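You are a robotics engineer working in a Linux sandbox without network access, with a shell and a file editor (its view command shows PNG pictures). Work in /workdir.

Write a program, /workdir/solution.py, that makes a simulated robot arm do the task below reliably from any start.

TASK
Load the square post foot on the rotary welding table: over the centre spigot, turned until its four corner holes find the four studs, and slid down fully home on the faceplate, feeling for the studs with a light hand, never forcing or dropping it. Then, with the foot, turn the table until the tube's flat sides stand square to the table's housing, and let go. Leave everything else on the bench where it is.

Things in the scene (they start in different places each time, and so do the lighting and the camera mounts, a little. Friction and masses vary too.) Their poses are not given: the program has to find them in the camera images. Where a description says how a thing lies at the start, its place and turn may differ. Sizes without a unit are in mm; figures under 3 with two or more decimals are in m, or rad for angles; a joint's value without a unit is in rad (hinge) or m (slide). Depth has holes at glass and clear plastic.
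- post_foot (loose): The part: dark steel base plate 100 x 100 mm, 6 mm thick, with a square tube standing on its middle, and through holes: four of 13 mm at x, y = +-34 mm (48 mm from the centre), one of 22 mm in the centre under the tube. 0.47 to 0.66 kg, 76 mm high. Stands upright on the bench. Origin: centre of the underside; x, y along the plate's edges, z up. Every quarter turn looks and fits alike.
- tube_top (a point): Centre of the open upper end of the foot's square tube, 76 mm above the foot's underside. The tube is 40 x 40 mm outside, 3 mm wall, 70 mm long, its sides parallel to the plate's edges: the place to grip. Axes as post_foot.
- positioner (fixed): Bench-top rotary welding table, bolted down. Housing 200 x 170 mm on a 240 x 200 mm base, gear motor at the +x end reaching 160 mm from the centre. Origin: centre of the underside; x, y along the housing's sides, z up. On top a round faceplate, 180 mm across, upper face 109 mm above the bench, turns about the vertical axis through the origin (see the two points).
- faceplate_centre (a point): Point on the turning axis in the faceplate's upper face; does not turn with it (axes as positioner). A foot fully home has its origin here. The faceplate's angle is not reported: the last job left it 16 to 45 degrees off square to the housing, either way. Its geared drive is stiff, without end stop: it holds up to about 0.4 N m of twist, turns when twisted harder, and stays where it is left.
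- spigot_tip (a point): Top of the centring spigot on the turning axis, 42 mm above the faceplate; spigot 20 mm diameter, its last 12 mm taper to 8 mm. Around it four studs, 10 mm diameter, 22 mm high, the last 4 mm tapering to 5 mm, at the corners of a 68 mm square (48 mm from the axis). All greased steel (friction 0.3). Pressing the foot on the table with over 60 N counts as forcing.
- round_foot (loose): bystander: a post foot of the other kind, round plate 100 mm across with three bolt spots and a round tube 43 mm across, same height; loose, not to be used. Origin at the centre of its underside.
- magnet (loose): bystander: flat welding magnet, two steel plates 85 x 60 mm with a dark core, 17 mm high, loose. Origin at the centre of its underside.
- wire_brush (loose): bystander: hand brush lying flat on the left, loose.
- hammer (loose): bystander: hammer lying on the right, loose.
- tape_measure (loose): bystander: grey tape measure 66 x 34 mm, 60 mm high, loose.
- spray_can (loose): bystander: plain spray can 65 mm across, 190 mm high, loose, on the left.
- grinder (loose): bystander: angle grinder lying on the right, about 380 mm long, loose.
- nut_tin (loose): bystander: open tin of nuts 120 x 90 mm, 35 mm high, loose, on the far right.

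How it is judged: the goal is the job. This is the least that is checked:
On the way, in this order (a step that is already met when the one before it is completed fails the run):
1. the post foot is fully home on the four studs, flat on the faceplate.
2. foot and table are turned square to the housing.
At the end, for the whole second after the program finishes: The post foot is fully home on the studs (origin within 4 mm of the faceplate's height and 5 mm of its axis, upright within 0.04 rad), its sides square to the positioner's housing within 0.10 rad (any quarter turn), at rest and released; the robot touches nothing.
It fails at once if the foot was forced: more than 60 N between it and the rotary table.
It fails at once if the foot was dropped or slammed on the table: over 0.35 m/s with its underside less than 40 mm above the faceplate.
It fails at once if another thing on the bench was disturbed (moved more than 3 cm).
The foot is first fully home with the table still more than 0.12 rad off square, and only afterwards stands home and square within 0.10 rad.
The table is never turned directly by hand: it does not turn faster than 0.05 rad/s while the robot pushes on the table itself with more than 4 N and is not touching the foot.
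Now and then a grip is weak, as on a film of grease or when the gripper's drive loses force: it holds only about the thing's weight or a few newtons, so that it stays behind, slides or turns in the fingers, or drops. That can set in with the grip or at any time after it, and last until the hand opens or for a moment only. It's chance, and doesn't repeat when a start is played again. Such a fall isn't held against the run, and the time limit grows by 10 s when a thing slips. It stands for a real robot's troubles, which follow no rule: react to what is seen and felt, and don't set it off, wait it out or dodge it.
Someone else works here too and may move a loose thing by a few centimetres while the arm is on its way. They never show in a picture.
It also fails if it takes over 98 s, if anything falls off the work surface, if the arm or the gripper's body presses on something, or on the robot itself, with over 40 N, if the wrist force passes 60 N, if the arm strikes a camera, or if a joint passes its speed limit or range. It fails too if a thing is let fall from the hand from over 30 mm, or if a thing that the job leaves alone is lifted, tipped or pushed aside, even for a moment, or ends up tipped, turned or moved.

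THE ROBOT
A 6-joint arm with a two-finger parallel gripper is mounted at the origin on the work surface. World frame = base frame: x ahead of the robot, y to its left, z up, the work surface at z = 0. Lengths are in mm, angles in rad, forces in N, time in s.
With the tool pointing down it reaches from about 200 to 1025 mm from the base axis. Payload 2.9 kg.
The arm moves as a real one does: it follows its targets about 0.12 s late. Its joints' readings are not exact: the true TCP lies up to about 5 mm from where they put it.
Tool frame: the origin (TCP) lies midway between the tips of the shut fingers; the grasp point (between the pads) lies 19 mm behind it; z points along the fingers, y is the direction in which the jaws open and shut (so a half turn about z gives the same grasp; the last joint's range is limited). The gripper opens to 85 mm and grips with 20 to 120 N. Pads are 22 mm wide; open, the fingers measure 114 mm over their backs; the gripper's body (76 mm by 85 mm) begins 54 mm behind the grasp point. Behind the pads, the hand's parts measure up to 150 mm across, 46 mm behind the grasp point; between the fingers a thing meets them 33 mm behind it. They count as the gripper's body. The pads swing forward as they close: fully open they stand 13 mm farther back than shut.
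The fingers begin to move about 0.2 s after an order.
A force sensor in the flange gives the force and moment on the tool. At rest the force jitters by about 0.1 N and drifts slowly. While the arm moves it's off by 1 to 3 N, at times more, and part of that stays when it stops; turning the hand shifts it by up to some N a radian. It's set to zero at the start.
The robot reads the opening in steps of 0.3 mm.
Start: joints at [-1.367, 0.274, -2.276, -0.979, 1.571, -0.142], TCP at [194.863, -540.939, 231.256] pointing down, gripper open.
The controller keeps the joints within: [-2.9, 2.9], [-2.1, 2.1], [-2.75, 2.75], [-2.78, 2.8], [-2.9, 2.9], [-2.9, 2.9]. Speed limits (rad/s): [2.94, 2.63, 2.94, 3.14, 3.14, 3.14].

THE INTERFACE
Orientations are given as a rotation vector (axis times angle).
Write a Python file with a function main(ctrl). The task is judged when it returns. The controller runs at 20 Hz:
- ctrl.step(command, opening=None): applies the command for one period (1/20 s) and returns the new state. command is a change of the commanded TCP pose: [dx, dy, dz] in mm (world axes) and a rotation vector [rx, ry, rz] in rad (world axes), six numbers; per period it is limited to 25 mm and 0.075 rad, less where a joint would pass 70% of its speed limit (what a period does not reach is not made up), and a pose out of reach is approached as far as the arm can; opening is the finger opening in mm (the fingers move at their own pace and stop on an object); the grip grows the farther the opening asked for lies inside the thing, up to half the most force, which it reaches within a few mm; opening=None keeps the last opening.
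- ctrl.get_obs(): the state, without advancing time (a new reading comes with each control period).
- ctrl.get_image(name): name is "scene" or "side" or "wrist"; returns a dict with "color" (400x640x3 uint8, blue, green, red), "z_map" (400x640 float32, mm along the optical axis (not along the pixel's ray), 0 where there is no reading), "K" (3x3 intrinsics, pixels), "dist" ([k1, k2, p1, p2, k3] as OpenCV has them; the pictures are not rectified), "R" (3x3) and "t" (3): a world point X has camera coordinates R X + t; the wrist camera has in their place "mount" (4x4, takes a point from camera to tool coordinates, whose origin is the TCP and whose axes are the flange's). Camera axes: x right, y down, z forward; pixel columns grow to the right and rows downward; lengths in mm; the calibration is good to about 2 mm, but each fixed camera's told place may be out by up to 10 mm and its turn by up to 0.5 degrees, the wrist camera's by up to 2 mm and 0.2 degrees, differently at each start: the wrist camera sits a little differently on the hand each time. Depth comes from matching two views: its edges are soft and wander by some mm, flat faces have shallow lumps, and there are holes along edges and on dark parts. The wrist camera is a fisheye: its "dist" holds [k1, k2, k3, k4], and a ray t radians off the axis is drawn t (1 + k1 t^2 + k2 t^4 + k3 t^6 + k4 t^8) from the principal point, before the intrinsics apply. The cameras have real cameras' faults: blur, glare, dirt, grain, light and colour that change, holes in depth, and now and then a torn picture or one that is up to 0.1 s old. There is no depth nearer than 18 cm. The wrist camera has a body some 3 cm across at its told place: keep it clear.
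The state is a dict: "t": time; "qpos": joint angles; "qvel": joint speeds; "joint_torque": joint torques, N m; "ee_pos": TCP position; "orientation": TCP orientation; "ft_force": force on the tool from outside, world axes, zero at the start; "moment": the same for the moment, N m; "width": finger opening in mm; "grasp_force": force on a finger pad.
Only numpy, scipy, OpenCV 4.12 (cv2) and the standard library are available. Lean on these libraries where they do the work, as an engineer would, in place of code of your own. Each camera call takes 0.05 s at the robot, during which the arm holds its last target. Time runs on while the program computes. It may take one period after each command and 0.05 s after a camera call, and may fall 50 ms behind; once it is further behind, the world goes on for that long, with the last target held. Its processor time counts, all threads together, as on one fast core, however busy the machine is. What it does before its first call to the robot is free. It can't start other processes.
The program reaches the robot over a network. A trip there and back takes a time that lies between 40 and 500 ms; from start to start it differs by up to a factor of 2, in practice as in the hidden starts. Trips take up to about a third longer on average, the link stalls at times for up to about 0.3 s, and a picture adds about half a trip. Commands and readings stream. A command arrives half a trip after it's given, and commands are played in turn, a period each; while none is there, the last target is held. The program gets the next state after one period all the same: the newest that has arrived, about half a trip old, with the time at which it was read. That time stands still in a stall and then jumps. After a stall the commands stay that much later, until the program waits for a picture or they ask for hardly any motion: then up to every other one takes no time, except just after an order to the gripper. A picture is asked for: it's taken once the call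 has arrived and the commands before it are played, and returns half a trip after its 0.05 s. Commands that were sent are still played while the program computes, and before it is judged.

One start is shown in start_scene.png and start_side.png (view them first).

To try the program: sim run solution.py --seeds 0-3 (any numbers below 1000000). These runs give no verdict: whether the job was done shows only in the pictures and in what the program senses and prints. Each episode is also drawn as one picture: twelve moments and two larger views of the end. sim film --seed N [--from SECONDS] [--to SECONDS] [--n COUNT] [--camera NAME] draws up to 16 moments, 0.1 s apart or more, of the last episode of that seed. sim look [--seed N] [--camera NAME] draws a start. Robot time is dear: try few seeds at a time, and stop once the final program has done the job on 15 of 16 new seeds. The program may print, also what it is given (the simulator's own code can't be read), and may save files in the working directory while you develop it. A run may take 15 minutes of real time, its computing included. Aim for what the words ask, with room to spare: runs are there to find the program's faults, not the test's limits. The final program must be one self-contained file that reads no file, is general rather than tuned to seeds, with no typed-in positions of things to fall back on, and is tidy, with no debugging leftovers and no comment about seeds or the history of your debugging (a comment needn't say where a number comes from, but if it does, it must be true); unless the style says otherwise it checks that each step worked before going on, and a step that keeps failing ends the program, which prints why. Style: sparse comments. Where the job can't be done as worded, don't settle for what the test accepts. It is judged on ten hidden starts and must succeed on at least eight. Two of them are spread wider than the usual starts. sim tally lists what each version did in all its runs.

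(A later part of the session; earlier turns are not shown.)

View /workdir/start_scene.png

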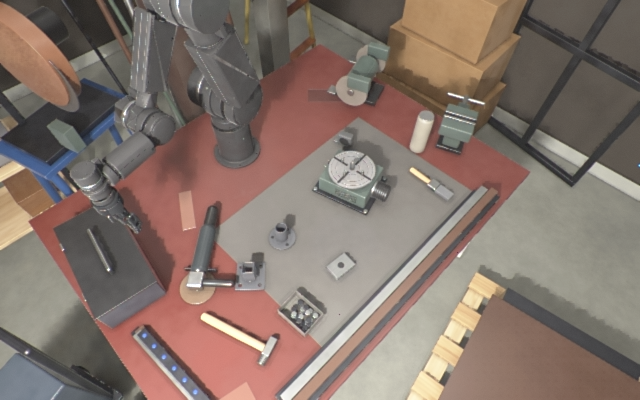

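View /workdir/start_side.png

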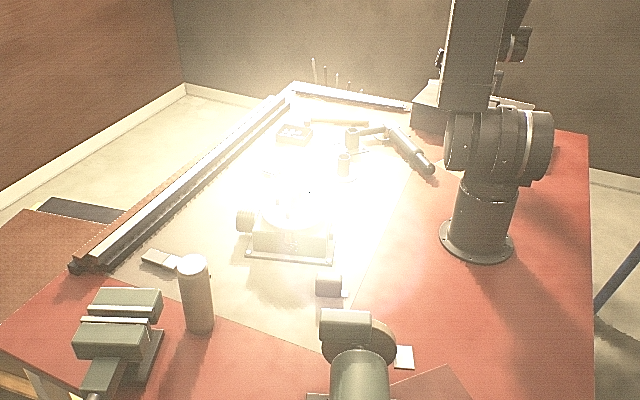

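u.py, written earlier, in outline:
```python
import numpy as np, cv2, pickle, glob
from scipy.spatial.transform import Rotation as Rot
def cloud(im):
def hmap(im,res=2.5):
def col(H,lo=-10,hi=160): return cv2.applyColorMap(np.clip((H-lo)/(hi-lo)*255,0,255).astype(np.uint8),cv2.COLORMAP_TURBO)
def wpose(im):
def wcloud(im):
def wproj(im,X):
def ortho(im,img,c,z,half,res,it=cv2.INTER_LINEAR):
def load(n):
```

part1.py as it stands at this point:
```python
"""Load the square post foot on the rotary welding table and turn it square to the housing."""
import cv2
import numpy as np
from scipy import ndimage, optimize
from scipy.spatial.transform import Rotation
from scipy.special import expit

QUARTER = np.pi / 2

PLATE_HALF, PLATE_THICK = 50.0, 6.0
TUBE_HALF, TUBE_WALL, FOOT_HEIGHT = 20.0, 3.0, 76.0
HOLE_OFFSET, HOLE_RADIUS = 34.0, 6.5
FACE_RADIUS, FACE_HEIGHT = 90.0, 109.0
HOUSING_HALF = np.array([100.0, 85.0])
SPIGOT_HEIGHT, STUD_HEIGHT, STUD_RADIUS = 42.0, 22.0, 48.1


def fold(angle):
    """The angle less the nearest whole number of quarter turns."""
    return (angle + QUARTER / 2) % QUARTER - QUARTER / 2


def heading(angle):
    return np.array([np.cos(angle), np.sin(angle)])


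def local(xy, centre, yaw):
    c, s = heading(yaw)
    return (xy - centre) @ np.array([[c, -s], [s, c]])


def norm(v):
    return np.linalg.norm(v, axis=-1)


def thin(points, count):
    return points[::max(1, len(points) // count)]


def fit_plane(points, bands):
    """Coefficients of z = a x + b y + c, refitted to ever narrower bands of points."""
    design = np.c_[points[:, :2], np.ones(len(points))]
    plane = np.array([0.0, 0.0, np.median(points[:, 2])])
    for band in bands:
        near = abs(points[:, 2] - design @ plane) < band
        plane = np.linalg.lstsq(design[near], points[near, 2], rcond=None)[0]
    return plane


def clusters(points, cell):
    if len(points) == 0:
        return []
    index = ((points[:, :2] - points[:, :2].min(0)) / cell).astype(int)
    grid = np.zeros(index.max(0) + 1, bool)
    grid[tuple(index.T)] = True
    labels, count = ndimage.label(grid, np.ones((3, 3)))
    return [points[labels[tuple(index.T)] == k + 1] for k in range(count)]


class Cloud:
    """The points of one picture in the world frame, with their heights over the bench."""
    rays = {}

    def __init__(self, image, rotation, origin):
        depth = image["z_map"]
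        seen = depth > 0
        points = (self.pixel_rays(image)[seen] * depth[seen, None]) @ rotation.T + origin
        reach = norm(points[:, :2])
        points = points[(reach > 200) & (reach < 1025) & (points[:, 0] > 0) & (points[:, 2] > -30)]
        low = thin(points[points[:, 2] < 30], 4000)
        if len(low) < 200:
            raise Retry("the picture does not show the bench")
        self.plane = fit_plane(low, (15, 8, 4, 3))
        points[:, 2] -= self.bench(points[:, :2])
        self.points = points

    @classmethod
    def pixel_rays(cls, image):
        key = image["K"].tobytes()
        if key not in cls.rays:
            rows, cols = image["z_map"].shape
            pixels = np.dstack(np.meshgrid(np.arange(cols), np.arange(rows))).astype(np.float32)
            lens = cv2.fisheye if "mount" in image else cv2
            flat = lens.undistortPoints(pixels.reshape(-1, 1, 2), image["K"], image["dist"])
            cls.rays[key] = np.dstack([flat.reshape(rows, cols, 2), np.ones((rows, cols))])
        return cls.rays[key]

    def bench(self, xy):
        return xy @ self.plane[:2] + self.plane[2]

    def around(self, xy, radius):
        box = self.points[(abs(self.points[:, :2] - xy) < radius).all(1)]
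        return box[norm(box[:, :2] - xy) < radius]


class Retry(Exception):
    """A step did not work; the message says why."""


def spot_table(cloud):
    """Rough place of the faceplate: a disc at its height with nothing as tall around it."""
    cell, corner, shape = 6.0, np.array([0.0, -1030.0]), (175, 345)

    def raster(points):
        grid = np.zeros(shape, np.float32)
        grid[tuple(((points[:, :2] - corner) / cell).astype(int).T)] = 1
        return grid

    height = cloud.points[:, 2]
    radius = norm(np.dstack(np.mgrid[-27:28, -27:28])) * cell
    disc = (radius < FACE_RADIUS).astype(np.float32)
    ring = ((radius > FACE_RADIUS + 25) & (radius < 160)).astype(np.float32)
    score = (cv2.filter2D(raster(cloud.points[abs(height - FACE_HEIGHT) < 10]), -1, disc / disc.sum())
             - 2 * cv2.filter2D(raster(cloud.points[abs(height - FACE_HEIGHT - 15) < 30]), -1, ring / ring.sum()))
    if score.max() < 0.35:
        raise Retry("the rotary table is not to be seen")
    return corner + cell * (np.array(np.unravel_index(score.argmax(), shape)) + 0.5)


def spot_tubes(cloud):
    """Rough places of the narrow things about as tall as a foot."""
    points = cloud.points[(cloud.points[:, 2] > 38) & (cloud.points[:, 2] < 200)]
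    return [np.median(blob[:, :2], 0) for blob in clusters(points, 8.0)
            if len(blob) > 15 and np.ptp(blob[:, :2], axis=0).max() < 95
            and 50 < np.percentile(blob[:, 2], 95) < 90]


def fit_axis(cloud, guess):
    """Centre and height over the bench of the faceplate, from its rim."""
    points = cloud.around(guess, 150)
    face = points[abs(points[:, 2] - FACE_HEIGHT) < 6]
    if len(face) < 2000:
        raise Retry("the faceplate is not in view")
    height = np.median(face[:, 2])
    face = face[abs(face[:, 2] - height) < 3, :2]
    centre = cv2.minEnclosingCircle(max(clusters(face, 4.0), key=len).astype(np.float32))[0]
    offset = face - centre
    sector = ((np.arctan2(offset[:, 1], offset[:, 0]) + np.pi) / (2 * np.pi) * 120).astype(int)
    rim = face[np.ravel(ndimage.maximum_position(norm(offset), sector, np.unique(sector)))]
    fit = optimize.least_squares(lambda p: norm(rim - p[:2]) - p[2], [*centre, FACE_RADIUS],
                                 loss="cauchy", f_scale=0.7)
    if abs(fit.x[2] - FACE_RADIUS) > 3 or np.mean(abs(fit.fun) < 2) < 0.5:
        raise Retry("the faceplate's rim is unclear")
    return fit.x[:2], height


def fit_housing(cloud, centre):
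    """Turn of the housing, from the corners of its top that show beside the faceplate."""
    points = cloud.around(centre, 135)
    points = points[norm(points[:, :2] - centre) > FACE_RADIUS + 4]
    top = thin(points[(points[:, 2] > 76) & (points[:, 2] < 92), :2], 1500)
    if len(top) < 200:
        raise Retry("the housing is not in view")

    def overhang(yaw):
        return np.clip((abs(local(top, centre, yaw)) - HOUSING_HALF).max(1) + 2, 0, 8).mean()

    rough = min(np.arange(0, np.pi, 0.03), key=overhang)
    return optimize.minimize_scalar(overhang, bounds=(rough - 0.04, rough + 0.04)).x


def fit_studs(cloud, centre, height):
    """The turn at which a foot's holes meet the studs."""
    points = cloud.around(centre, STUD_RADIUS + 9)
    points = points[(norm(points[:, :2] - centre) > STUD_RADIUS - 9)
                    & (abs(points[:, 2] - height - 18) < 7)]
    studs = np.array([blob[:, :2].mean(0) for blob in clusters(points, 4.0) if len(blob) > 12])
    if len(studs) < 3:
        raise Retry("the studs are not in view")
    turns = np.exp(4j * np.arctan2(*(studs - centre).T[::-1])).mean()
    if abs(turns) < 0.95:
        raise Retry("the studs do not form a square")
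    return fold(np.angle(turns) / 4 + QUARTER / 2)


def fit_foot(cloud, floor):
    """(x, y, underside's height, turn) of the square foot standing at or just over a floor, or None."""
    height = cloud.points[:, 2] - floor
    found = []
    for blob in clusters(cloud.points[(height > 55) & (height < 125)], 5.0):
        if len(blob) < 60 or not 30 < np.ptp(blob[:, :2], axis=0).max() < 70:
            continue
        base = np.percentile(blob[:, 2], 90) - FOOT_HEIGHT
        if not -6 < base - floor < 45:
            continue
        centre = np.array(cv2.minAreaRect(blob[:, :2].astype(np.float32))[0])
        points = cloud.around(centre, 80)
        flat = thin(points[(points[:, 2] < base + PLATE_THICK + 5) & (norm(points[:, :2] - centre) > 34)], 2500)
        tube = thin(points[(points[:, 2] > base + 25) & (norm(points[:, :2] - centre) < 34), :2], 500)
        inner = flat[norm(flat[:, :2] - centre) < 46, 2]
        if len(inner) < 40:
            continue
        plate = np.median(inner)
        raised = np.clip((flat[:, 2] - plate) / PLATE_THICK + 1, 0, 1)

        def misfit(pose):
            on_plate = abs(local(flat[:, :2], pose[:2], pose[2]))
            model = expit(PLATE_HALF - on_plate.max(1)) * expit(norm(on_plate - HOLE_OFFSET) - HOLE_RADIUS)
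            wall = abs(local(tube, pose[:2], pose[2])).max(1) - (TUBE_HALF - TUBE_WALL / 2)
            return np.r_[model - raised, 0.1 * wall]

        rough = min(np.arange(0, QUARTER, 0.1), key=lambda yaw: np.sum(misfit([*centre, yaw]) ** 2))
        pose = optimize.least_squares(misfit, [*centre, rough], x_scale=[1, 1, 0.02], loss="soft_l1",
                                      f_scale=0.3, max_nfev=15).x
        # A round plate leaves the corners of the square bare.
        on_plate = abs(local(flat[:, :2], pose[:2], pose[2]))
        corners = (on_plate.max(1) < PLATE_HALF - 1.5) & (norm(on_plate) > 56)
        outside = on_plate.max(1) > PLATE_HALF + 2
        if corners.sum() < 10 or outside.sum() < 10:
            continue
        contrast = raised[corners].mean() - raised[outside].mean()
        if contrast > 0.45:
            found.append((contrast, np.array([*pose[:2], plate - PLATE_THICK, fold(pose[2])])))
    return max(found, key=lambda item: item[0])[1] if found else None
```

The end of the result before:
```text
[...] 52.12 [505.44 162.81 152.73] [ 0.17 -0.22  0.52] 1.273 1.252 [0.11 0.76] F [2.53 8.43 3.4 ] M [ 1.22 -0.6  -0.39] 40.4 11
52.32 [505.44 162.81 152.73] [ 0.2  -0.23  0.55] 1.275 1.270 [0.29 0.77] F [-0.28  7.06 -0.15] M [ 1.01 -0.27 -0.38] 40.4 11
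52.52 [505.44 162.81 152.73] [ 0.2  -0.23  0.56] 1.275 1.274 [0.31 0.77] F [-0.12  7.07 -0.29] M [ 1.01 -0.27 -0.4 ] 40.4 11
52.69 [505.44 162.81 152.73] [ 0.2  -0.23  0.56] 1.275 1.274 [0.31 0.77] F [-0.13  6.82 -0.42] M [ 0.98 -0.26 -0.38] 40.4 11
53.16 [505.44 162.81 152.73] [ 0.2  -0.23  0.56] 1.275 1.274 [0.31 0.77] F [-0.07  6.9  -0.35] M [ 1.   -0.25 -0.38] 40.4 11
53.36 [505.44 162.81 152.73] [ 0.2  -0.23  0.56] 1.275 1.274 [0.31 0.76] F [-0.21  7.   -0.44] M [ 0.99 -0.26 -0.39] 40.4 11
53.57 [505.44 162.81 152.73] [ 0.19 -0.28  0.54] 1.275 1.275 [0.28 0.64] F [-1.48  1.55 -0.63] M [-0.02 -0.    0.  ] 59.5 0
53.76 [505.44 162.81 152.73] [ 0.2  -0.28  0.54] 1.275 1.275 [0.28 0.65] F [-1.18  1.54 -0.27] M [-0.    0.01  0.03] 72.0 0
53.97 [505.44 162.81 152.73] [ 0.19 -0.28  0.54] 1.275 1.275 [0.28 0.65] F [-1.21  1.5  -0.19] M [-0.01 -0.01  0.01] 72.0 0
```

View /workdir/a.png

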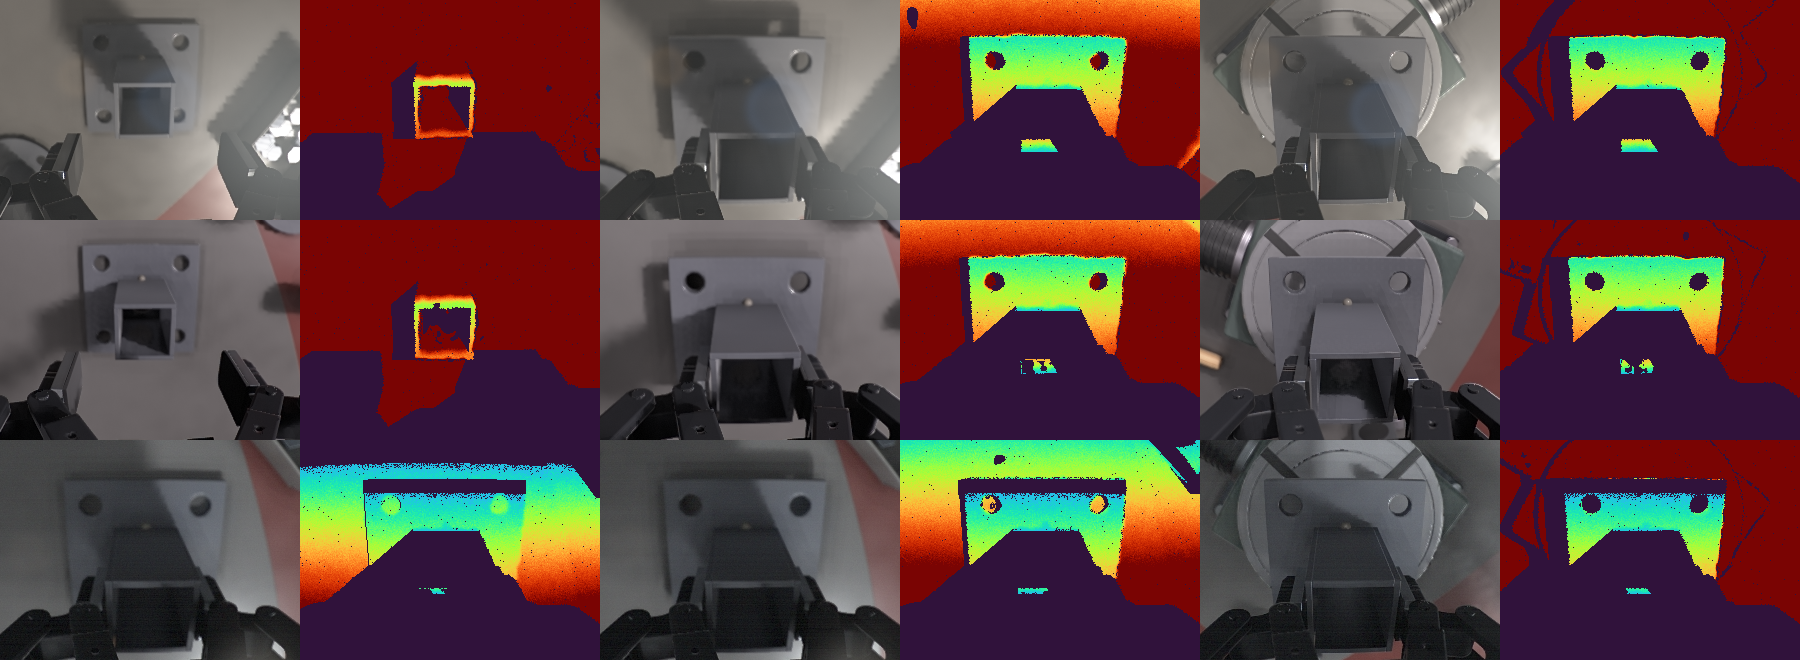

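```bash
cd /workdir; cat > solution.py <<'E'
"""Load the square post foot on the rotary welding table and turn it square to the housing."""
from collections import deque, namedtuple

import cv2
import numpy as np
from scipy import ndimage, optimize
from scipy.spatial.transform import Rotation
from scipy.special import expit

QUARTER = np.pi / 2
UP = np.array([0.0, 0.0, 1.0])
FLIP = np.array([1.0, -1.0, -1.0])  # tool axes <-> hand axes (z up while the tool points down)
PERIOD = 0.05

PLATE_HALF, PLATE_THICK = 50.0, 6.0
TUBE_HALF, TUBE_WALL, FOOT_HEIGHT = 20.0, 3.0, 76.0
HOLE_OFFSET, HOLE_RADIUS = 34.0, 6.5
FACE_RADIUS, FACE_HEIGHT = 90.0, 109.0
HOUSING_HALF = np.array([100.0, 85.0])
SPIGOT_HEIGHT, STUD_HEIGHT, STUD_RADIUS = 42.0, 22.0, 48.1

OPEN, SLACK, FIRM = 80.0, 40.3, 30.0  # finger openings
LIGHT_GRIP = 22.0  # N; lets the foot slide in the fingers before it is forced
GRIP_HEIGHT = 45.0  # TCP over the foot's underside; keeps the plate within the depth range
LOOK_HEIGHT, LOOK_BACK = 220.0, 55.0
TURN_PLAY = 0.03  # lag of the foot behind a slack hand
SQUARE, HOME = 0.04, 2.5
STUD_SEARCH = (0.0, 0.07, -0.07, 0.14, -0.14)
ATTEMPTS = 6

Pose = namedtuple("Pose", "pos yaw tilt")  # tilt: rotation vector applied after the yaw
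Table = namedtuple("Table", "centre housing_yaw stud_yaw")


class Retry(Exception):
    """A step did not work; the message says why."""


def norm(v):
    return np.linalg.norm(v, axis=-1)


def fold(angle):
    """The angle less the nearest whole number of quarter turns."""
    return (angle + QUARTER / 2) % QUARTER - QUARTER / 2


def nearest_turn(yaw, to):
    return to + fold(yaw - to)


def heading(yaw):
    return np.array([np.cos(yaw), np.sin(yaw), 0.0])


def bearing(place):
    return np.arctan2(place[1], place[0])


def attitude(yaw, tilt):
    return Rotation.from_rotvec(tilt) * Rotation.from_rotvec(yaw * UP)


def tilt_to(normal):
    return Rotation.align_vectors(normal, UP)[0].as_rotvec()


def local(xy, centre, yaw):
    c, s, _ = heading(yaw)
    return (xy - centre) @ np.array([[c, -s], [s, c]])


def thin(points, count):
    return points[::max(1, len(points) // count)]


def fit_plane(points, bands, plane=None):
    """Coefficients of z = a x + b y + c, refitted to ever narrower bands of points."""
    design = np.c_[points[:, :2], np.ones(len(points))]
    if plane is None:
        plane = np.median(points[:, 2]) * UP
    for band in bands:
        near = abs(points[:, 2] - design @ plane) < band
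        plane = np.linalg.lstsq(design[near], points[near, 2], rcond=None)[0]
    return plane


def plane_frame(plane):
    """A point of the plane and the tilt that takes the horizontal to it."""
    return plane[2] * UP, tilt_to([-plane[0], -plane[1], 1.0])


def clusters(points, cell):
    if len(points) == 0:
        return []
    index = tuple(((points[:, :2] - points[:, :2].min(0)) / cell).astype(int).T)
    grid = np.zeros([i.max() + 1 for i in index], bool)
    grid[index] = True
    labels, count = ndimage.label(grid, np.ones((3, 3)))
    return [points[labels[index] == k + 1] for k in range(count)]


def pixel_rays(image):
    rows, cols = image["z_map"].shape
    pixels = np.dstack(np.meshgrid(np.arange(cols), np.arange(rows))).astype(np.float32)
    lens = cv2.fisheye if "mount" in image else cv2
    flat = lens.undistortPoints(pixels.reshape(-1, 1, 2), image["K"], image["dist"])
    return np.dstack([flat.reshape(rows, cols, 2), np.ones((rows, cols))])


class Cloud:
    """The points of one picture within the arm's reach: world x, y and height over the bench."""

    def __init__(self, depth, rays, rotation, origin):
        seen = depth > 0
        points = np.einsum("ij,nj->ni", rotation, rays[seen] * depth[seen, None]) + origin
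        reach = np.hypot(points[:, 0], points[:, 1])
        points = points[(reach > 200) & (reach < 1025) & (points[:, 0] > 0) & (points[:, 2] > -30)]
        low = thin(points[points[:, 2] < 30], 3000)
        if len(low) < 200:
            raise Retry("the picture does not show the bench")
        self.plane = fit_plane(low, (15, 8, 4, 3))
        points[:, 2] -= self.bench(points)
        self.points = points

    def bench(self, place):
        return place[..., 0] * self.plane[0] + place[..., 1] * self.plane[1] + self.plane[2]

    def world(self, place):
        return place + self.bench(place) * UP

    def around(self, place, radius):
        return self.points[np.hypot(self.points[:, 0] - place[0], self.points[:, 1] - place[1]) < radius]


def spot_table(cloud):
    """Rough place of the faceplate: a disc at its height with nothing as tall around it."""
    cell, corner, shape = 6.0, np.array([0.0, -1030.0]), (175, 345)
    radius = norm(np.dstack(np.mgrid[-27:28, -27:28])) * cell

    def cover(low, high, kernel):
        points = cloud.points[(cloud.points[:, 2] > low) & (cloud.points[:, 2] < high)]
        grid = np.zeros(shape, np.float32)
        grid[tuple(((points[:, :2] - corner) / cell).astype(int).T)] = 1
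        return cv2.filter2D(grid, -1, kernel / kernel.sum())

    score = (cover(FACE_HEIGHT - 10, FACE_HEIGHT + 10, radius < FACE_RADIUS)
             - 2 * cover(FACE_HEIGHT - 15, FACE_HEIGHT + 45, (radius > FACE_RADIUS + 25) & (radius < 160)))
    if score.max() < 0.35:
        raise Retry("the rotary table is not to be seen")
    return corner + cell * (np.array(np.unravel_index(score.argmax(), shape)) + 0.5)


def spot_tubes(cloud):
    """Rough places of the narrow things about as tall as a foot."""
    points = cloud.points[(cloud.points[:, 2] > 38) & (cloud.points[:, 2] < 200)]
    return [np.median(blob[:, :2], 0) for blob in clusters(points, 8.0)
            if len(blob) > 15 and np.ptp(blob[:, :2], axis=0).max() < 95
            and 50 < np.percentile(blob[:, 2], 95) < 95]


def fit_faceplate(cloud, guess):
    """Centre of the faceplate, from its rim."""
    points = cloud.around(guess, 150)
    face = points[abs(points[:, 2] - FACE_HEIGHT) < 6]
    if len(face) < 2000:
        raise Retry("the faceplate is not in view")
    height = np.median(face[:, 2])
    face = max(clusters(face[abs(face[:, 2] - height) < 3, :2], 4.0), key=len)
    centre = cv2.minEnclosingCircle(face.astype(np.float32))[0]
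    sector = np.floor(bearing((face - centre).T) * 20).astype(int) + 100
    rim = face[np.ravel(ndimage.maximum_position(norm(face - centre), sector, np.unique(sector)))]
    fit = optimize.least_squares(lambda p: norm(rim - p[:2]) - p[2], [*centre, FACE_RADIUS],
                                 loss="cauchy", f_scale=0.7)
    if abs(fit.x[2] - FACE_RADIUS) > 3 or np.mean(abs(fit.fun) < 2) < 0.5:
        raise Retry("the faceplate's rim is unclear")
    return np.array([*fit.x[:2], height])


def fit_housing(cloud, centre):
    """Turn of the housing, from the corners of its top that show beside the faceplate."""
    points = cloud.around(centre, 135)
    points = points[norm(points[:, :2] - centre[:2]) > FACE_RADIUS + 4]
    top = thin(points[abs(points[:, 2] - FACE_HEIGHT + 25) < 8, :2], 1500)
    if len(top) < 200:
        raise Retry("the housing is not in view")

    def overhang(yaw):
        return np.clip((abs(local(top, centre[:2], yaw)) - HOUSING_HALF).max(1) + 2, 0, 8).mean()

    rough = min(np.arange(0, np.pi, 0.03), key=overhang)
    return optimize.minimize_scalar(overhang, bounds=(rough - 0.04, rough + 0.04)).x


def fit_studs(cloud, centre):
    """The turn at which a foot's holes meet the studs."""
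    points = cloud.around(centre, STUD_RADIUS + 9) - centre
    points = points[(norm(points[:, :2]) > STUD_RADIUS - 9) & (abs(points[:, 2] - STUD_HEIGHT + 4) < 7)]
    studs = np.array([blob.mean(0) for blob in clusters(points, 4.0) if len(blob) > 12])
    if len(studs) < 3:
        raise Retry("the studs are not in view")
    turns = np.exp(4j * bearing(studs.T)).mean()
    if abs(turns) < 0.95:
        raise Retry("the studs do not form a square")
    return fold(np.angle(turns) / 4 + QUARTER / 2)


def fit_table(cloud, guess):
    centre = fit_faceplate(cloud, guess)
    return Table(cloud.world(centre), fit_housing(cloud, centre), fit_studs(cloud, centre))


def plate_cover(xy, pose):
    """1 on the plate at pose (x, y, yaw), 0 beside it and in its corner holes, soft at the edges."""
    at = abs(local(xy, pose[:2], pose[2]))
    return expit(PLATE_HALF - at.max(1)) * expit(norm(at - HOLE_OFFSET) - HOLE_RADIUS)


def fit_outline(misfit, start):
    return optimize.least_squares(misfit, start, x_scale=[1, 1, 0.02], loss="soft_l1", f_scale=0.3,
                                  max_nfev=20)


def plate_under(points, tube):
    """The best supported plane lying one tube's length under the tube's rim, or None."""
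    reach = norm(points[:, :2] - tube[:, :2].mean(0))
    points = thin(points[(reach > 30) & (reach < 60) & (points[:, 2] < tube[:, 2].max() - 45)], 500)
    if len(points) < 40:
        return None
    a, b, c = points[np.random.default_rng(0).integers(len(points), size=(3, 300))]
    normal = np.cross(b - a, c - a)
    usable = abs(normal[:, 2]) > 0.8 * norm(normal) + 1
    a, normal = a[usable], normal[usable] / normal[usable, 2:]
    unit = normal / norm(normal)[:, None]

    def rise(of):
        return np.einsum("kj,nj->kn", unit, of) - (a * unit).sum(1, keepdims=True)

    length = np.percentile(rise(thin(tube, 200)), 90, axis=1)
    support = (abs(rise(points)) < 1.5).sum(1) * (abs(length - FOOT_HEIGHT + PLATE_THICK) < 3.5)
    if not (support > 30).any():
        return None
    k = support.argmax()
    return fit_plane(points, (2, 2), np.array([*-normal[k, :2], a[k] @ normal[k]]))


def fit_foot(cloud, tube):
    """Pose of the square foot to which these tube points belong, or None."""
    points = cloud.around(tube.mean(0), 105)
    plane = plate_under(points, tube)
    if plane is None:
        return None
    origin, tilt = plane_frame(plane)
    lean = Rotation.from_rotvec(tilt)
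    points, tube = lean.inv().apply(points - origin), lean.inv().apply(tube - origin)
    centre = np.array(cv2.minAreaRect(tube[:, :2].astype(np.float32))[0])
    reach = norm(points[:, :2] - centre)
    flat = thin(points[(points[:, 2] < 12) & (reach > 34) & (reach < 80)], 2000)
    wall = thin(points[(points[:, 2] > 25) & (reach < 34), :2], 400)
    level = np.clip(1.2 - abs(flat[:, 2]) / (PLATE_THICK - 1), 0, 1)

    def misfit(pose):
        off_wall = abs(local(wall, pose[:2], pose[2])).max(1) - (TUBE_HALF - TUBE_WALL / 2)
        return np.r_[plate_cover(flat[:, :2], pose) - level, 0.1 * off_wall]

    rough = min(np.arange(0, QUARTER, 0.1), key=lambda yaw: np.sum(misfit([*centre, yaw]) ** 2))
    pose = fit_outline(misfit, [*centre, rough]).x
    # A round plate leaves the corners of the square bare.
    at = abs(local(flat[:, :2], pose[:2], pose[2]))
    corners = (at.max(1) < PLATE_HALF - 1.5) & (norm(at) > 56)
    beside = at.max(1) > PLATE_HALF + 2
    if corners.sum() < 10 or beside.sum() < 10 or level[corners].mean() - level[beside].mean() < 0.45:
        return None
    underside = cloud.world(origin + lean.apply([*pose[:2], -PLATE_THICK]))
    return Pose(underside, pose[2], tilt if norm(tilt) > 0.04 else np.zeros(3))


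def find_foot(cloud):
    """Pose of the square foot standing on the bench or on the table, or None."""
    for floor in (FACE_HEIGHT, 0.0):
        for tube in clusters(cloud.points[abs(cloud.points[:, 2] - floor - 92) < 38], 5.0):
            if len(tube) > 60 and 30 < np.ptp(tube[:, :2], axis=0).max() < 85:
                foot = fit_foot(cloud, tube[tube[:, 2] > tube[:, 2].max() - 30])
                if foot is not None:
                    return foot
    return None


def fit_held(depth, rays, mount):
    """Pose in hand axes of a foot between the fingers, from the front of its plate, or None."""
    rays = np.einsum("ij,rcj->rci", mount[:3, :3], rays[::2, ::2]).reshape(-1, 3) * FLIP
    depth, eye = depth[::2, ::2].ravel(), mount[:3, 3] * FLIP
    points = (eye + rays * depth[:, None])[depth > 0]
    points = points[(abs(points[:, :2]) < 55).all(1) & (abs(points[:, 2] + 52) < 28)]
    front = points[(abs(points[:, 0] - 35) < 10) & (abs(points[:, 1]) < 42)]
    if len(front) < 80:
        return None
    plane = fit_plane(points, (2, 2), fit_plane(front, (5, 3, 2)))
    origin, tilt = plane_frame(plane)
    lean = Rotation.from_rotvec(tilt)
    normal = lean.apply(UP)
    expected = (origin - eye) @ normal / np.minimum((rays * normal).sum(1), -1e-3)
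    near = (expected > 181.5) & (expected < 260)
    xy = lean.inv().apply(eye + rays[near] * expected[near, None] - origin)[:, :2]
    level = abs(depth - expected)[near] < 3
    shift = lean.inv().apply(-origin)[:2]
    clear = (abs(xy[:, 0] - shift[0] - 43) < 20) & (abs(xy[:, 1]) < 62)
    xy, level = xy[clear], level[clear]
    if len(xy) < 200:
        return None

    def misfit(pose):
        return plate_cover(xy, pose) - level

    rough = min(([shift[0] + x, 0.0, 0.0] for x in range(-12, 13, 3)), key=lambda p: abs(misfit(p)).sum())
    fit = fit_outline(misfit, rough)
    if np.mean(abs(fit.fun) > 0.5) > 0.18:
        return None
    underside = origin + lean.apply([*fit.x[:2], -PLATE_THICK])
    return Pose(underside, fit.x[2], tilt if norm(tilt) > 0.04 else np.zeros(3))


def grip_yaw(cloud, foot):
    """Of the two ways to grip the tube, the one with room for the hand."""
    ahead = bearing(foot.pos)
    first = nearest_turn(foot.yaw, ahead)
    points = cloud.around(foot.pos, 130) - foot.pos + cloud.bench(foot.pos) * UP

    def obstruction(yaw):
        x, y, z = attitude(yaw, foot.tilt).inv().apply(points).T
        x, y, z = abs(x), abs(y), z - GRIP_HEIGHT
        fingers = (x < 22) & (y > 32) & (y < 64 + np.clip(z, 0, 60) / 3) & (z > 0)
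        body = (x < 45) & (y < 50) & (z > 62)
        return max(np.sum(fingers | body), 20)

    return min((first, first - np.copysign(QUARTER, first - ahead)), key=obstruction)


class Arm:
    """Smooth moves of the commanded pose, and pictures taken at rest."""

    def __init__(self, ctrl):
        self.ctrl = ctrl
        self.obs = ctrl.get_obs()
        self.pos = np.array(self.obs["ee_pos"], float)
        self.yaw = bearing(Rotation.from_rotvec(self.obs["orientation"]).apply([1, 0, 0]))
        self.tilt = np.zeros(3)
        self.opening = OPEN
        self.fresh = True
        self.last_held = None
        self.rays = {}

    @property
    def force(self):
        return np.array(self.obs["ft_force"])

    @property
    def holding(self):
        return abs(self.obs["width"] - 2 * TUBE_HALF) < 4

    def step(self, shift=0.0, turn=0.0, lean=0.0):
        before = attitude(self.yaw, self.tilt)
        shift = shift + np.zeros(3)
        self.pos, self.yaw, self.tilt = self.pos + shift, self.yaw + turn, self.tilt + lean
        spin = (attitude(self.yaw, self.tilt) * before.inv()).as_rotvec()
        last, self.obs = self.obs, self.ctrl.step(np.r_[shift, spin], self.opening)
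        self.fresh = self.obs["t"] > last["t"]
        if self.holding:
            self.last_held = self.obs["ee_pos"]

    def wait(self, seconds):
        for _ in range(round(seconds / PERIOD)):
            self.step()

    def settle(self):
        calm = 0
        for _ in range(40):
            self.step()
            if self.fresh:
                still = abs(self.obs["qvel"]).max() < 0.006 and norm(self.obs["ee_pos"] - self.pos) < 2.5
                calm = calm + 1 if still else 0
            if calm == 3:
                return

    def move(self, pos=None, yaw=None, tilt=None, speed=400.0, accel=600.0, spin=1.2, guard=25.0):
        """Minimum-jerk straight move; breaks off when the force changes by more than the guard."""
        shift, turn, lean = (0.0 * now if goal is None else goal - now
                             for goal, now in ((pos, self.pos), (yaw, self.yaw), (tilt, self.tilt)))
        length, angle = norm(shift), abs(turn) + norm(lean)
        duration = max(1.875 * length / speed, np.sqrt(5.8 * length / accel),
                       1.875 * angle / spin, np.sqrt(5.8 * angle / 4), 0.3)
        u = np.linspace(0, 1, int(duration / PERIOD) + 2)
        rest = self.force
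        for share in np.diff(u ** 3 * (10 - 15 * u + 6 * u * u)):
            self.step(shift * share, turn * share, lean * share)
            if norm(self.force - rest) > guard:
                self.pos, back = self.pos, self.obs["ee_pos"] - self.pos
                for _ in range(4):
                    self.step(back / 4)
                raise Retry("the hand met an obstacle")

    def rise_to(self, height, **limits):
        if self.pos[2] < height - 1:
            self.move(np.array([*self.pos[:2], height]), **limits)

    def fingers(self, opening):
        """Order an opening and wait until the fingers have reached it or stopped on the tube."""
        self.opening = opening
        widths = deque(maxlen=4)
        for count in range(50):
            self.step()
            if self.fresh:
                widths.append(self.obs["width"])
            stopped = len(widths) == 4 and np.ptp(widths) < 0.4
            if count > 10 and stopped and (self.holding and opening < OPEN or abs(widths[-1] - opening) < 3):
                return

    def picture(self, name):
        image = self.ctrl.get_image(name)
        self.obs = self.ctrl.get_obs()
        if name not in self.rays:
            self.rays[name] = pixel_rays(image)
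        return image, self.rays[name]

    def overview(self, name):
        image, rays = self.picture(name)
        return Cloud(image["z_map"], rays, image["R"].T, -image["R"].T @ image["t"])

    def look(self):
        self.settle()
        image, rays = self.picture("wrist")
        tool, mount = Rotation.from_rotvec(self.obs["orientation"]).as_matrix(), image["mount"]
        return Cloud(image["z_map"], rays, tool @ mount[:3, :3], tool @ mount[:3, 3] + self.obs["ee_pos"])

    def look_at(self, place, yaw=None, height=LOOK_HEIGHT):
        yaw = bearing(place) if yaw is None else yaw
        goal = np.array([*place[:2], height]) - LOOK_BACK * heading(yaw)
        if norm(goal[:2] - self.pos[:2]) > 90:
            self.rise_to(LOOK_HEIGHT)
        self.move(goal, yaw, np.zeros(3))
        return self.look()

    def look_in_hand(self):
        self.settle()
        for _ in range(3):
            image, rays = self.picture("wrist")
            held = fit_held(image["z_map"], rays, image["mount"])
            if held is not None:
                return held
        raise Retry("the foot is not to be seen between the fingers")


class Job:
    def __init__(self, ctrl):
        self.arm = Arm(ctrl)
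        self.table = None
        self.places = []  # where to look for the foot, likeliest first
        self.stand = None  # where the foot first stood
        self.held = None  # its pose in the hand while it is carried

    def run(self):
        why = "the foot was still not home and square"
        for _ in range(ATTEMPTS):
            try:
                if self.table is None:
                    self.survey()
                foot, cloud = self.locate()
                if not self.is_home(foot):
                    self.load(foot, cloud)
                elif abs(fold(foot.yaw - self.table.housing_yaw)) > SQUARE:
                    self.reach(foot, cloud)
                    self.turn_square()
                else:
                    print("Done: the foot is home, %.3f rad off square."
                          % abs(fold(foot.yaw - self.table.housing_yaw)))
                    return
                self.let_go()
            except Retry as problem:
                why = problem
                print("At %.0f s: %s." % (self.arm.obs["t"], problem))
                self.recover()
        print("Giving up: %s." % why)

    def survey(self):
        for camera in ("scene", "scene", "side"):
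            try:
                overview = self.arm.overview(camera)
                guess = spot_table(overview)
                break
            except Retry:
                continue
        else:
            raise Retry("no fixed camera shows the rotary table")
        self.places = sorted(spot_tubes(overview), key=lambda place: norm(place - self.arm.pos[:2]))
        self.table = self.measure_table(self.arm.look_at(guess), guess)

    def measure_table(self, cloud, guess):
        """Two pictures must agree. The second has the hand turned as for loading, so mount errors cancel."""
        table = fit_table(cloud, guess)
        for _ in range(3):
            last, yaw = table, nearest_turn(table.stud_yaw, bearing(table.centre))
            table = fit_table(self.arm.look_at(table.centre, yaw), table.centre)
            if (norm(table.centre - last.centre) < 4 and abs(fold(table.stud_yaw - last.stud_yaw)) < 0.04
                    and abs(fold(table.housing_yaw - last.housing_yaw)) < 0.03):
                return table._replace(housing_yaw=table.housing_yaw + fold(last.housing_yaw - table.housing_yaw) / 2)
        raise Retry("the pictures of the table disagree")

    def search_places(self):
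        yield from self.places
        for camera in ("scene", "side"):
            yield from sorted(spot_tubes(self.arm.overview(camera)),
                              key=lambda place: norm(place - self.arm.pos[:2]))

    def locate(self):
        tried = []
        for place in self.search_places():
            if any(norm(place[:2] - other) < 40 for other in tried):
                continue
            tried.append(place[:2])
            on_table = norm(place[:2] - self.table.centre[:2]) < 10
            cloud = self.arm.look_at(place, self.arm.yaw if on_table and self.near(place) else None,
                                     LOOK_HEIGHT + 30 if on_table else LOOK_HEIGHT)
            foot = find_foot(cloud)
            if foot is not None:
                self.places = [foot.pos]
                return foot, cloud
        raise Retry("the square foot is nowhere to be seen standing")

    def near(self, place):
        return norm(self.arm.pos[:2] - place[:2]) < 2 * LOOK_BACK

    def is_home(self, foot):
        offset = foot.pos - self.table.centre
        return norm(offset[:2]) < 5 and abs(offset[2]) < HOME and not foot.tilt.any()

    def reach(self, foot, cloud):
        """Bring the open fingers around the tube, following the foot if it has been moved."""
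        arm = self.arm
        for _ in range(4):
            yaw = grip_yaw(cloud, foot) if norm(arm.pos[:2] - foot.pos[:2]) > 30 else nearest_turn(foot.yaw, arm.yaw)
            axis = Rotation.from_rotvec(foot.tilt).apply(UP)
            above = foot.pos + axis * (FOOT_HEIGHT + 45)
            if norm(above[:2] - arm.pos[:2]) > 90 or norm(above[:2] - self.table.centre[:2]) < 220:
                arm.move(np.array([*above[:2], max(arm.pos[2], above[2])]), yaw, foot.tilt)
            arm.move(above, yaw, foot.tilt, speed=250, accel=400)
            cloud = arm.look()
            last, foot = foot, find_foot(cloud) or find_foot(arm.look())
            if foot is None:
                raise Retry("the foot is no longer under the hand")
            self.places = [foot.pos]
            if norm(foot.pos - last.pos) < 6 and abs(fold(foot.yaw - last.yaw)) < 0.1:
                break
        else:
            raise Retry("the foot keeps moving")
        axis = Rotation.from_rotvec(foot.tilt).apply(UP)
        arm.move(foot.pos + axis * GRIP_HEIGHT, nearest_turn(foot.yaw, arm.yaw), foot.tilt,
                 speed=110, accel=250, guard=12)
        between = arm.look_in_hand()
        if norm(between.pos + GRIP_HEIGHT * UP) > 6 or abs(between.yaw) > 0.12:
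            raise Retry("the tube is not between the fingers")
        return foot

    def load(self, foot, cloud):
        self.pick(self.reach(foot, cloud))
        self.carry()
        self.seat()
        if norm(self.held.pos + GRIP_HEIGHT * UP) < 6 and not self.arm.tilt.any():
            self.held = None
            self.turn_square()

    def pick(self, foot):
        arm = self.arm
        if self.stand is None:
            self.stand = Pose(foot.pos, arm.yaw, np.zeros(3))
        arm.fingers(FIRM)
        if not arm.holding:
            raise Retry("the fingers did not close on the tube")
        self.held = Pose(-GRIP_HEIGHT * UP, 0.0, np.zeros(3))
        arm.rise_to(arm.pos[2] + 18, speed=60, guard=45)
        self.check_held()
        if self.held.pos[2] < -GRIP_HEIGHT - 4:
            raise Retry("the foot slides in the fingers")

    def check_held(self):
        if not self.arm.holding:
            raise Retry("the foot has slipped out of the fingers")
        self.held = self.arm.look_in_hand()

    def hand_over(self, place, yaw):
        """Hand position, yaw and tilt that put the held foot upright at a place."""
        tilt = -Rotation.from_rotvec(yaw * UP).apply(self.held.tilt)
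        return place - attitude(yaw, tilt).apply(self.held.pos), yaw, tilt

    def clearance(self, floor):
        """Height of the held foot's underside over a floor, at the commanded pose."""
        return self.arm.pos[2] + attitude(self.arm.yaw, self.arm.tilt).apply(self.held.pos)[2] - floor

    def travel(self, place, yaw):
        """Take the foot over a place, high enough to clear the spigot even if it slides in the fingers."""
        height = self.table.centre[2] + SPIGOT_HEIGHT + FOOT_HEIGHT + 3
        self.arm.rise_to(height, speed=220)
        if not self.arm.holding:
            raise Retry("the foot has slipped out of the fingers")
        self.arm.move(np.array([*place[:2], height]), yaw, np.zeros(3))

    def carry(self):
        table = self.table
        self.travel(table.centre, nearest_turn(table.stud_yaw, bearing(table.centre)))
        self.check_held()

    def seat(self):
        """Lower the foot over the spigot and onto the studs, turning it a little whenever it sticks."""
        arm, centre = self.arm, self.table.centre
        aim = arm.yaw
        self.places = [centre]
        arm.move(*self.hand_over(centre + (SPIGOT_HEIGHT + 7) * UP, aim), speed=60, accel=150)
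        self.ease_grip()
        rest = arm.force
        for turn in STUD_SEARCH:
            if turn:
                arm.rise_to(arm.pos[2] + 4, speed=10, guard=45)
                arm.move(yaw=aim + turn, spin=0.4)
                arm.settle()
            self.feel_down(centre[2], (SPIGOT_HEIGHT, STUD_HEIGHT, 0.0), rest)
            if self.clearance(centre[2]) > HOME:
                self.held = arm.look_in_hand()
            if self.clearance(centre[2]) < HOME:
                break
        else:
            raise Retry("the holes do not find the studs")
        arm.fingers(SLACK)
        self.held = arm.look_in_hand()
        if abs(arm.obs["ee_pos"][2] - arm.pos[2] + self.clearance(centre[2])) > HOME:
            self.held = None
            raise Retry("the foot is not flat on the faceplate")

    def ease_grip(self):
        """Back the fingers off in small steps, each too small to lose the foot."""
        arm = self.arm
        arm.opening = arm.obs["width"]
        for _ in range(4):
            arm.wait(0.7)
            excess = arm.obs["grasp_force"] - LIGHT_GRIP
            if excess < 5:
                return
            arm.opening += min(excess / 70, 0.4)

    def feel_down(self, floor, ledges, rest):
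        """Lower the foot, giving way sideways and creeping at each ledge, until it stands on something."""
        arm = self.arm
        heights = deque(maxlen=40)
        wary = np.inf
        while len(heights) < heights.maxlen or heights[0] - heights[-1] > 0.9:
            gap, force = self.clearance(floor), arm.force - rest
            side = norm(force[:2])
            push = force[2] - 0.35 * side  # without the drag of a pin's flank
            if gap < -3 or (gap < HOME and push > 3):
                break
            if not arm.fresh:
                arm.step()
                continue
            if push > 3.5:
                wary = gap - 1
                speed = 0.4 if push < 9 else -4.0
            elif gap > wary or gap < 1.5 or any(-1.5 < gap - ledge < 1.2 for ledge in ledges):
                speed = 1.3
            else:
                speed = 4.0
            give = force[:2] / max(side, 1e-6) * np.clip(0.3 * (side - 2), 0, 3)
            arm.step(np.array([*give, -speed]) * PERIOD)
            heights.append(gap)
        arm.step(0.3 * UP)

    def turn_square(self):
        """Turn the seated foot with the fingers just touching, so that it stays flat under its own weight."""
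        arm = self.arm
        if arm.opening != SLACK:
            arm.fingers(SLACK)
        turn = fold(self.table.housing_yaw - arm.yaw)
        arm.move(yaw=arm.yaw + turn + np.copysign(TURN_PLAY, turn), spin=0.5)
        arm.settle()

    def let_go(self):
        arm = self.arm
        self.held = None
        arm.fingers(OPEN)
        axis = Rotation.from_rotvec(arm.tilt).apply(UP)
        arm.move(arm.pos + 50 * axis, speed=150, guard=45)

    def put_back(self):
        arm, stand = self.arm, self.stand
        if norm(arm.pos[:2] - stand.pos[:2]) > 15:
            self.travel(stand.pos, stand.yaw)
            self.check_held()
        if self.clearance(stand.pos[2]) > 6:
            arm.move(*self.hand_over(stand.pos + 6 * UP, arm.yaw), speed=150, accel=200, guard=15)
            arm.settle()
        if self.clearance(stand.pos[2]) > 1:
            self.feel_down(stand.pos[2], (), arm.force)

    def recover(self):
        """Free the hand, setting down a foot that it still holds."""
        arm = self.arm
        for _ in range(2):
            if self.held is None:
                break
            arm.fingers(FIRM)
            try:
                if arm.holding:
                    self.put_back()
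                break
            except Retry as problem:
                print("While setting the foot down: %s." % problem)
        if self.held is not None:
            self.places = [arm.last_held, self.table.centre] + self.places
        self.let_go()


def main(ctrl):
    try:
        Job(ctrl).run()
    except Retry as problem:
        print("Giving up: %s." % problem)
E
cat > t2.py <<'E'
from solution import *
from u import load,wpose,glob,pickle
import time,sys
def cl(p):
    T=wpose(p); return Cloud(p['z_map'],rays,T[:3,:3],T[:3,3])
rays=None
for f in sorted(glob.glob('d/sv*'))+sorted(glob.glob('d/run*')):
    print(f)
    pics=pickle.load(open(f,'rb'))['pics'] if 'sv' in f else load(f)[1][1:]
    for p in pics:
        if rays is None: rays=pixel_rays(p)
        t=time.process_time(); a=find_foot(cl(p)); t1=time.process_time(); b=fit_held(p['z_map'],rays,p['mount']); t2=time.process_time()
        print('%.1f'%p['obs']['t'],p['obs']['ee_pos'],a and (a.pos,round(fold(a.yaw),3),a.tilt),b and (b.pos,round(b.yaw,3),b.tilt),'%.2f %.2f'%(t1-t,t2-t1))
E
OPENBLAS_NUM_THREADS=1 python3 t2.py | sed 's/np.float64//g;s/array//g'
```

```text
d/sv_452_234.pkl
4.0 [ 371.93 -106.16  240.17] None None 0.27 0.04
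5.2 [ 399.53 -114.01  157.84] None None 0.21 0.04
6.3 [ 454.9  -131.17  127.02] None None 0.31 0.04
9.5 [420.5  209.08 316.59] (([ 625.71, -247.36,    2.36]), (-0.369), ([0., 0., 0.])) None 0.57 0.03
10.6 [421.34 209.33 216.66] (([ 624.35, -247.42,    2.71]), (-0.346), ([0., 0., 0.])) (([-55.05,  -8.09, -49.  ]), (-0.002), ([0.06, 0.3 , 0.  ])) 0.64 0.12
10.9 [421.02 209.23 216.81] (([ 625.27, -247.44,    2.32]), (-0.362), ([0., 0., 0.])) (([-46.81, -11.24, -58.6 ]), (-0.021), ([-0.16,  0.13,  0.  ])) 0.70 0.11
12.0 [477.8  225.95 217.4 ] (([ 624.31, -245.67,    1.89]), (-0.403), ([0., 0., 0.])) None 0.58 0.03
14.7 [496.11 169.52 216.79] None None 0.13 0.03
15.8 [494.89 168.95 313.51] None None 0.06 0.03
d/sv_466_203.pkl
5.5 [409.54 185.07 300.8 ] (([ 548.99, -228.03,    2.09]), (-0.462), ([0., 0., 0.])) None 0.35 0.03
6.7 [410.48 185.75 201.23] (([ 547.23, -229.8 ,    2.11]), (-0.47), ([0., 0., 0.])) None 0.37 0.03
7.1 [409.65 185.54 200.72] (([ 548.24, -229.03,    1.54]), (-0.476), ([0., 0., 0.])) None 0.42 0.03
8.3 [467.05 203.07 200.96] (([ 549.56, -228.1 ,    1.5 ]), (-0.448), ([0., 0., 0.])) None 0.42 0.03
11.2 [484.26 145.49 199.12] None (([-40.26, -13.01, -70.45]), (-0.039), ([0., 0., 0.])) 0.20 0.10
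12.4 [483.99 145.55 300.  ] None None 0.06 0.04
d/sv_511_165.pkl
5.3 [453.74 147.4  300.74] (([ 633.96, -203.64,    1.78]), (0.676), ([0., 0., 0.])) None 0.51 0.03
6.5 [454.62 147.97 200.99] (([ 633.46, -203.46,    1.8 ]), (0.688), ([0., 0., 0.])) None 0.67 0.03
6.7 [454.11 147.91 200.76] (([ 634.39, -204.11,    1.68]), (0.692), ([0., 0., 0.])) None 0.67 0.03
7.8 [510.37 165.2  200.88] (([ 633.65, -203.31,    0.71]), (0.698), ([0., 0., 0.])) None 0.56 0.03
10.5 [528.78 108.04 200.46] (([399.4 , 130.19,   0.22]), (-0.766), ([-0.05, -0.1 ,  0.  ])) None 0.14 0.02
11.7 [529.84 108.   299.62] None None 0.05 0.03
d/sv_563_242.pkl
4.4 [ 456.08 -126.    240.62] (([ 519.68, -148.35,    3.27]), (0.481), ([0., 0., 0.])) None 0.18 0.03
5.6 [ 457.11 -126.49  141.29] (([ 518.94, -148.25,    2.98]), (0.474), ([0., 0., 0.])) None 0.13 0.04
6.8 [ 513.17 -143.63  111.07] (([ 519.98, -148.18,    2.26]), (0.481), ([0., 0., 0.])) (([-39.07,  -3.  , -23.86]), (0.004), ([-0.04,  0.32,  0.  ])) 0.15 0.15
10.1 [506.47 224.25 300.49] (([ 520.07, -143.93,    2.97]), (0.464), ([0., 0., 0.])) None 0.28 0.03
11.3 [507.03 224.41 200.27] (([ 518.99, -145.34,    3.24]), (0.493), ([0., 0., 0.])) None 0.35 0.03
11.5 [506.87 224.37 200.53] (([240.41, 550.91,   1.95]), (-0.447), ([0.1, 0.1, 0. ])) None 0.21 0.04
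12.7 [563.07 241.59 200.5 ] None None 0.50 0.03
15.4 [581.38 184.37 198.97] None None 0.19 0.03
16.6 [581.33 184.43 300.8 ] None None 0.18 0.03
d/run_0730.pkl
5.0 [ 578.27 -225.56  220.47] (([ 627.39, -249.04,    1.97]), (-0.366), ([0., 0., 0.])) None 0.33 0.02
8.9 [398.59 212.57 215.45] (([339.82, 271.71,   5.46]), (-0.768), ([ 0.08, -0.15,  0.  ])) None 0.26 0.03
12.9 [ 599.45 -238.58  180.71] (([ 627.83, -249.07,    1.87]), (-0.371), ([0., 0., 0.])) None 0.11 0.03
14.6 [ 627.33 -249.38  114.81] (([ 628.35, -249.04,    1.64]), (-0.377), ([0., 0., 0.])) None 0.11 0.02
17.2 [ 628.36 -249.2    40.76] None (([  0.06,   0.53, -39.21]), (-0.006), ([0., 0., 0.])) 0.09 0.07
18.9 [ 628.56 -249.41   41.03] None (([  0.1 ,   1.13, -39.51]), (-0.004), ([0., 0., 0.])) 0.11 0.08
20.3 [ 628.38 -249.27   50.54] None (([  0.06,   1.05, -39.41]), (-0.0), ([0., 0., 0.])) 0.11 0.08
29.6 [442.56 240.09 204.43] None (([  0.3 ,   1.23, -39.47]), (-0.001), ([0., 0., 0.])) 0.18 0.08
43.4 [443.68 238.71 150.18] None (([ -2.49,   1.44, -39.44]), (-0.007), ([0., 0., 0.])) 0.26 0.07
50.9 [429.24 276.14 261.4 ] (([444.03, 239.9 , 111.15]), (0.309), ([0., 0., 0.])) None 0.12 0.03
d/run_3995.pkl
4.7 [ 541.47 -239.09  220.48] (([ 519.98, -148.73,    3.23]), (0.479), ([0., 0., 0.])) None 0.12 0.03
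8.5 [504.83 222.22 215.46] (([138.56, 747.13,  14.46]), (0.639), ([-0.36, -0.  ,  0.  ])) None 0.13 0.03
11.9 [ 493.23 -162.6   180.76] (([ 520.28, -148.73,    2.9 ]), (0.472), ([0., 0., 0.])) None 0.12 0.03
13.8 [ 519.79 -149.09  114.61] (([ 520.57, -147.85,    2.4 ]), (0.473), ([0., 0., 0.])) None 0.12 0.03
16.5 [ 520.71 -148.44   41.87] None (([  0.74,   0.85, -39.73]), (-0.011), ([0., 0., 0.])) 0.02 0.07
18.3 [ 520.4  -148.22   41.12] None (([  0.66,  -1.08, -38.93]), (0.001), ([0., 0., 0.])) 0.02 0.07
19.7 [ 520.71 -148.37   51.45] None (([  0.82,  -0.8 , -38.92]), (0.001), ([0., 0., 0.])) 0.04 0.08
29.1 [562.83 249.44 205.25] None (([  1.03,  -0.64, -38.93]), (-0.004), ([0., 0., 0.])) 0.24 0.09
43.6 [563.08 249.67 150.45] None (([ -2.41,  -0.62, -38.9 ]), (-0.006), ([0., 0., 0.])) 0.43 0.08
50.5 [549.27 212.7  262.4 ] (([564.09, 249.07, 111.94]), (-0.368), ([0., 0., 0.])) None 0.12 0.03
d/run_4888.pkl
5.2 [ 583.12 -170.8   220.46] (([ 635.04, -203.95,    0.47]), (0.691), ([0., 0., 0.])) None 0.25 0.03
8.4 [455.17 154.6  215.74] (([ 634.39, -203.74,    1.64]), (0.705), ([0., 0., 0.])) None 0.47 0.04
11.8 [ 612.01 -223.15  180.84] (([ 652.94, -213.06,    0.43]), (0.683), ([0., 0., 0.])) None 0.14 0.04
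13.6 [ 652.84 -213.68  115.21] (([ 652.9 , -212.38,    0.33]), (0.685), ([0., 0., 0.])) None 0.14 0.03
23.4 [ 652.88 -212.98   66.23] None (([ -0.5 ,  -0.47, -45.93]), (-0.002), ([0., 0., 0.])) 0.05 0.13
28.2 [505.49 162.53 210.23] None (([ -0.67,  -0.64, -45.91]), (-0.003), ([0., 0., 0.])) 0.30 0.13
36.3 [505.74 162.7  210.54] (([506.71, 161.84, 109.77]), (0.571), ([0., 0., 0.])) None 0.13 0.03
49.6 [505.52 162.21 153.11] None (([ -0.82,  -0.75, -43.36]), (-0.008), ([0., 0., 0.])) 0.29 0.11
53.1 [505.64 162.58 153.28] None (([ -0.63,  -0.84, -43.39]), (-0.031), ([0., 0., 0.])) 0.30 0.13
56.7 [493.82 124.11 263.1 ] (([507.45, 161.86, 109.65]), (-0.338), ([0., 0., 0.])) None 0.11 0.03
d/run_7547.pkl
4.2 [ 538.67 -351.93  220.78] None None 0.43 0.03
8.7 [409.37 185.74 215.77] (([ 536.45, -206.33,    2.11]), (-0.466), ([0., 0., 0.])) None 0.54 0.03
12.2 [ 512.26 -197.6   180.73] (([ 538.78, -210.02,    1.99]), (-0.459), ([0., 0., 0.])) None 0.15 0.03
14.0 [ 538.33 -210.19  114.66] (([ 539.44, -209.68,    1.73]), (-0.461), ([0., 0., 0.])) None 0.13 0.03
24.0 [ 539.14 -209.95   67.68] None (([ -0.76,  -0.18, -46.5 ]), (0.005), ([0., 0., 0.])) 0.16 0.16
29.1 [463.59 211.3  211.62] None (([ -0.91,  -0.29, -46.53]), (0.002), ([0., 0., 0.])) 0.07 0.13
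37.0 [463.55 211.53 211.66] (([463.83, 209.77, 111.19]), (0.415), ([0., 0., 0.])) None 0.12 0.03
50.5 [463.65 211.4  154.68] None (([ -0.49,  -0.45, -43.61]), (0.007), ([0., 0., 0.])) 0.08 0.09
52.8 [463.35 211.29 154.58] None (([ -0.24,  -0.03, -43.48]), (0.016), ([0., 0., 0.])) 0.14 0.09
56.5 [461.86 251.38 264.72] (([462.98, 210.97, 111.27]), (0.076), ([0., 0., 0.])) None 0.10 0.03
```

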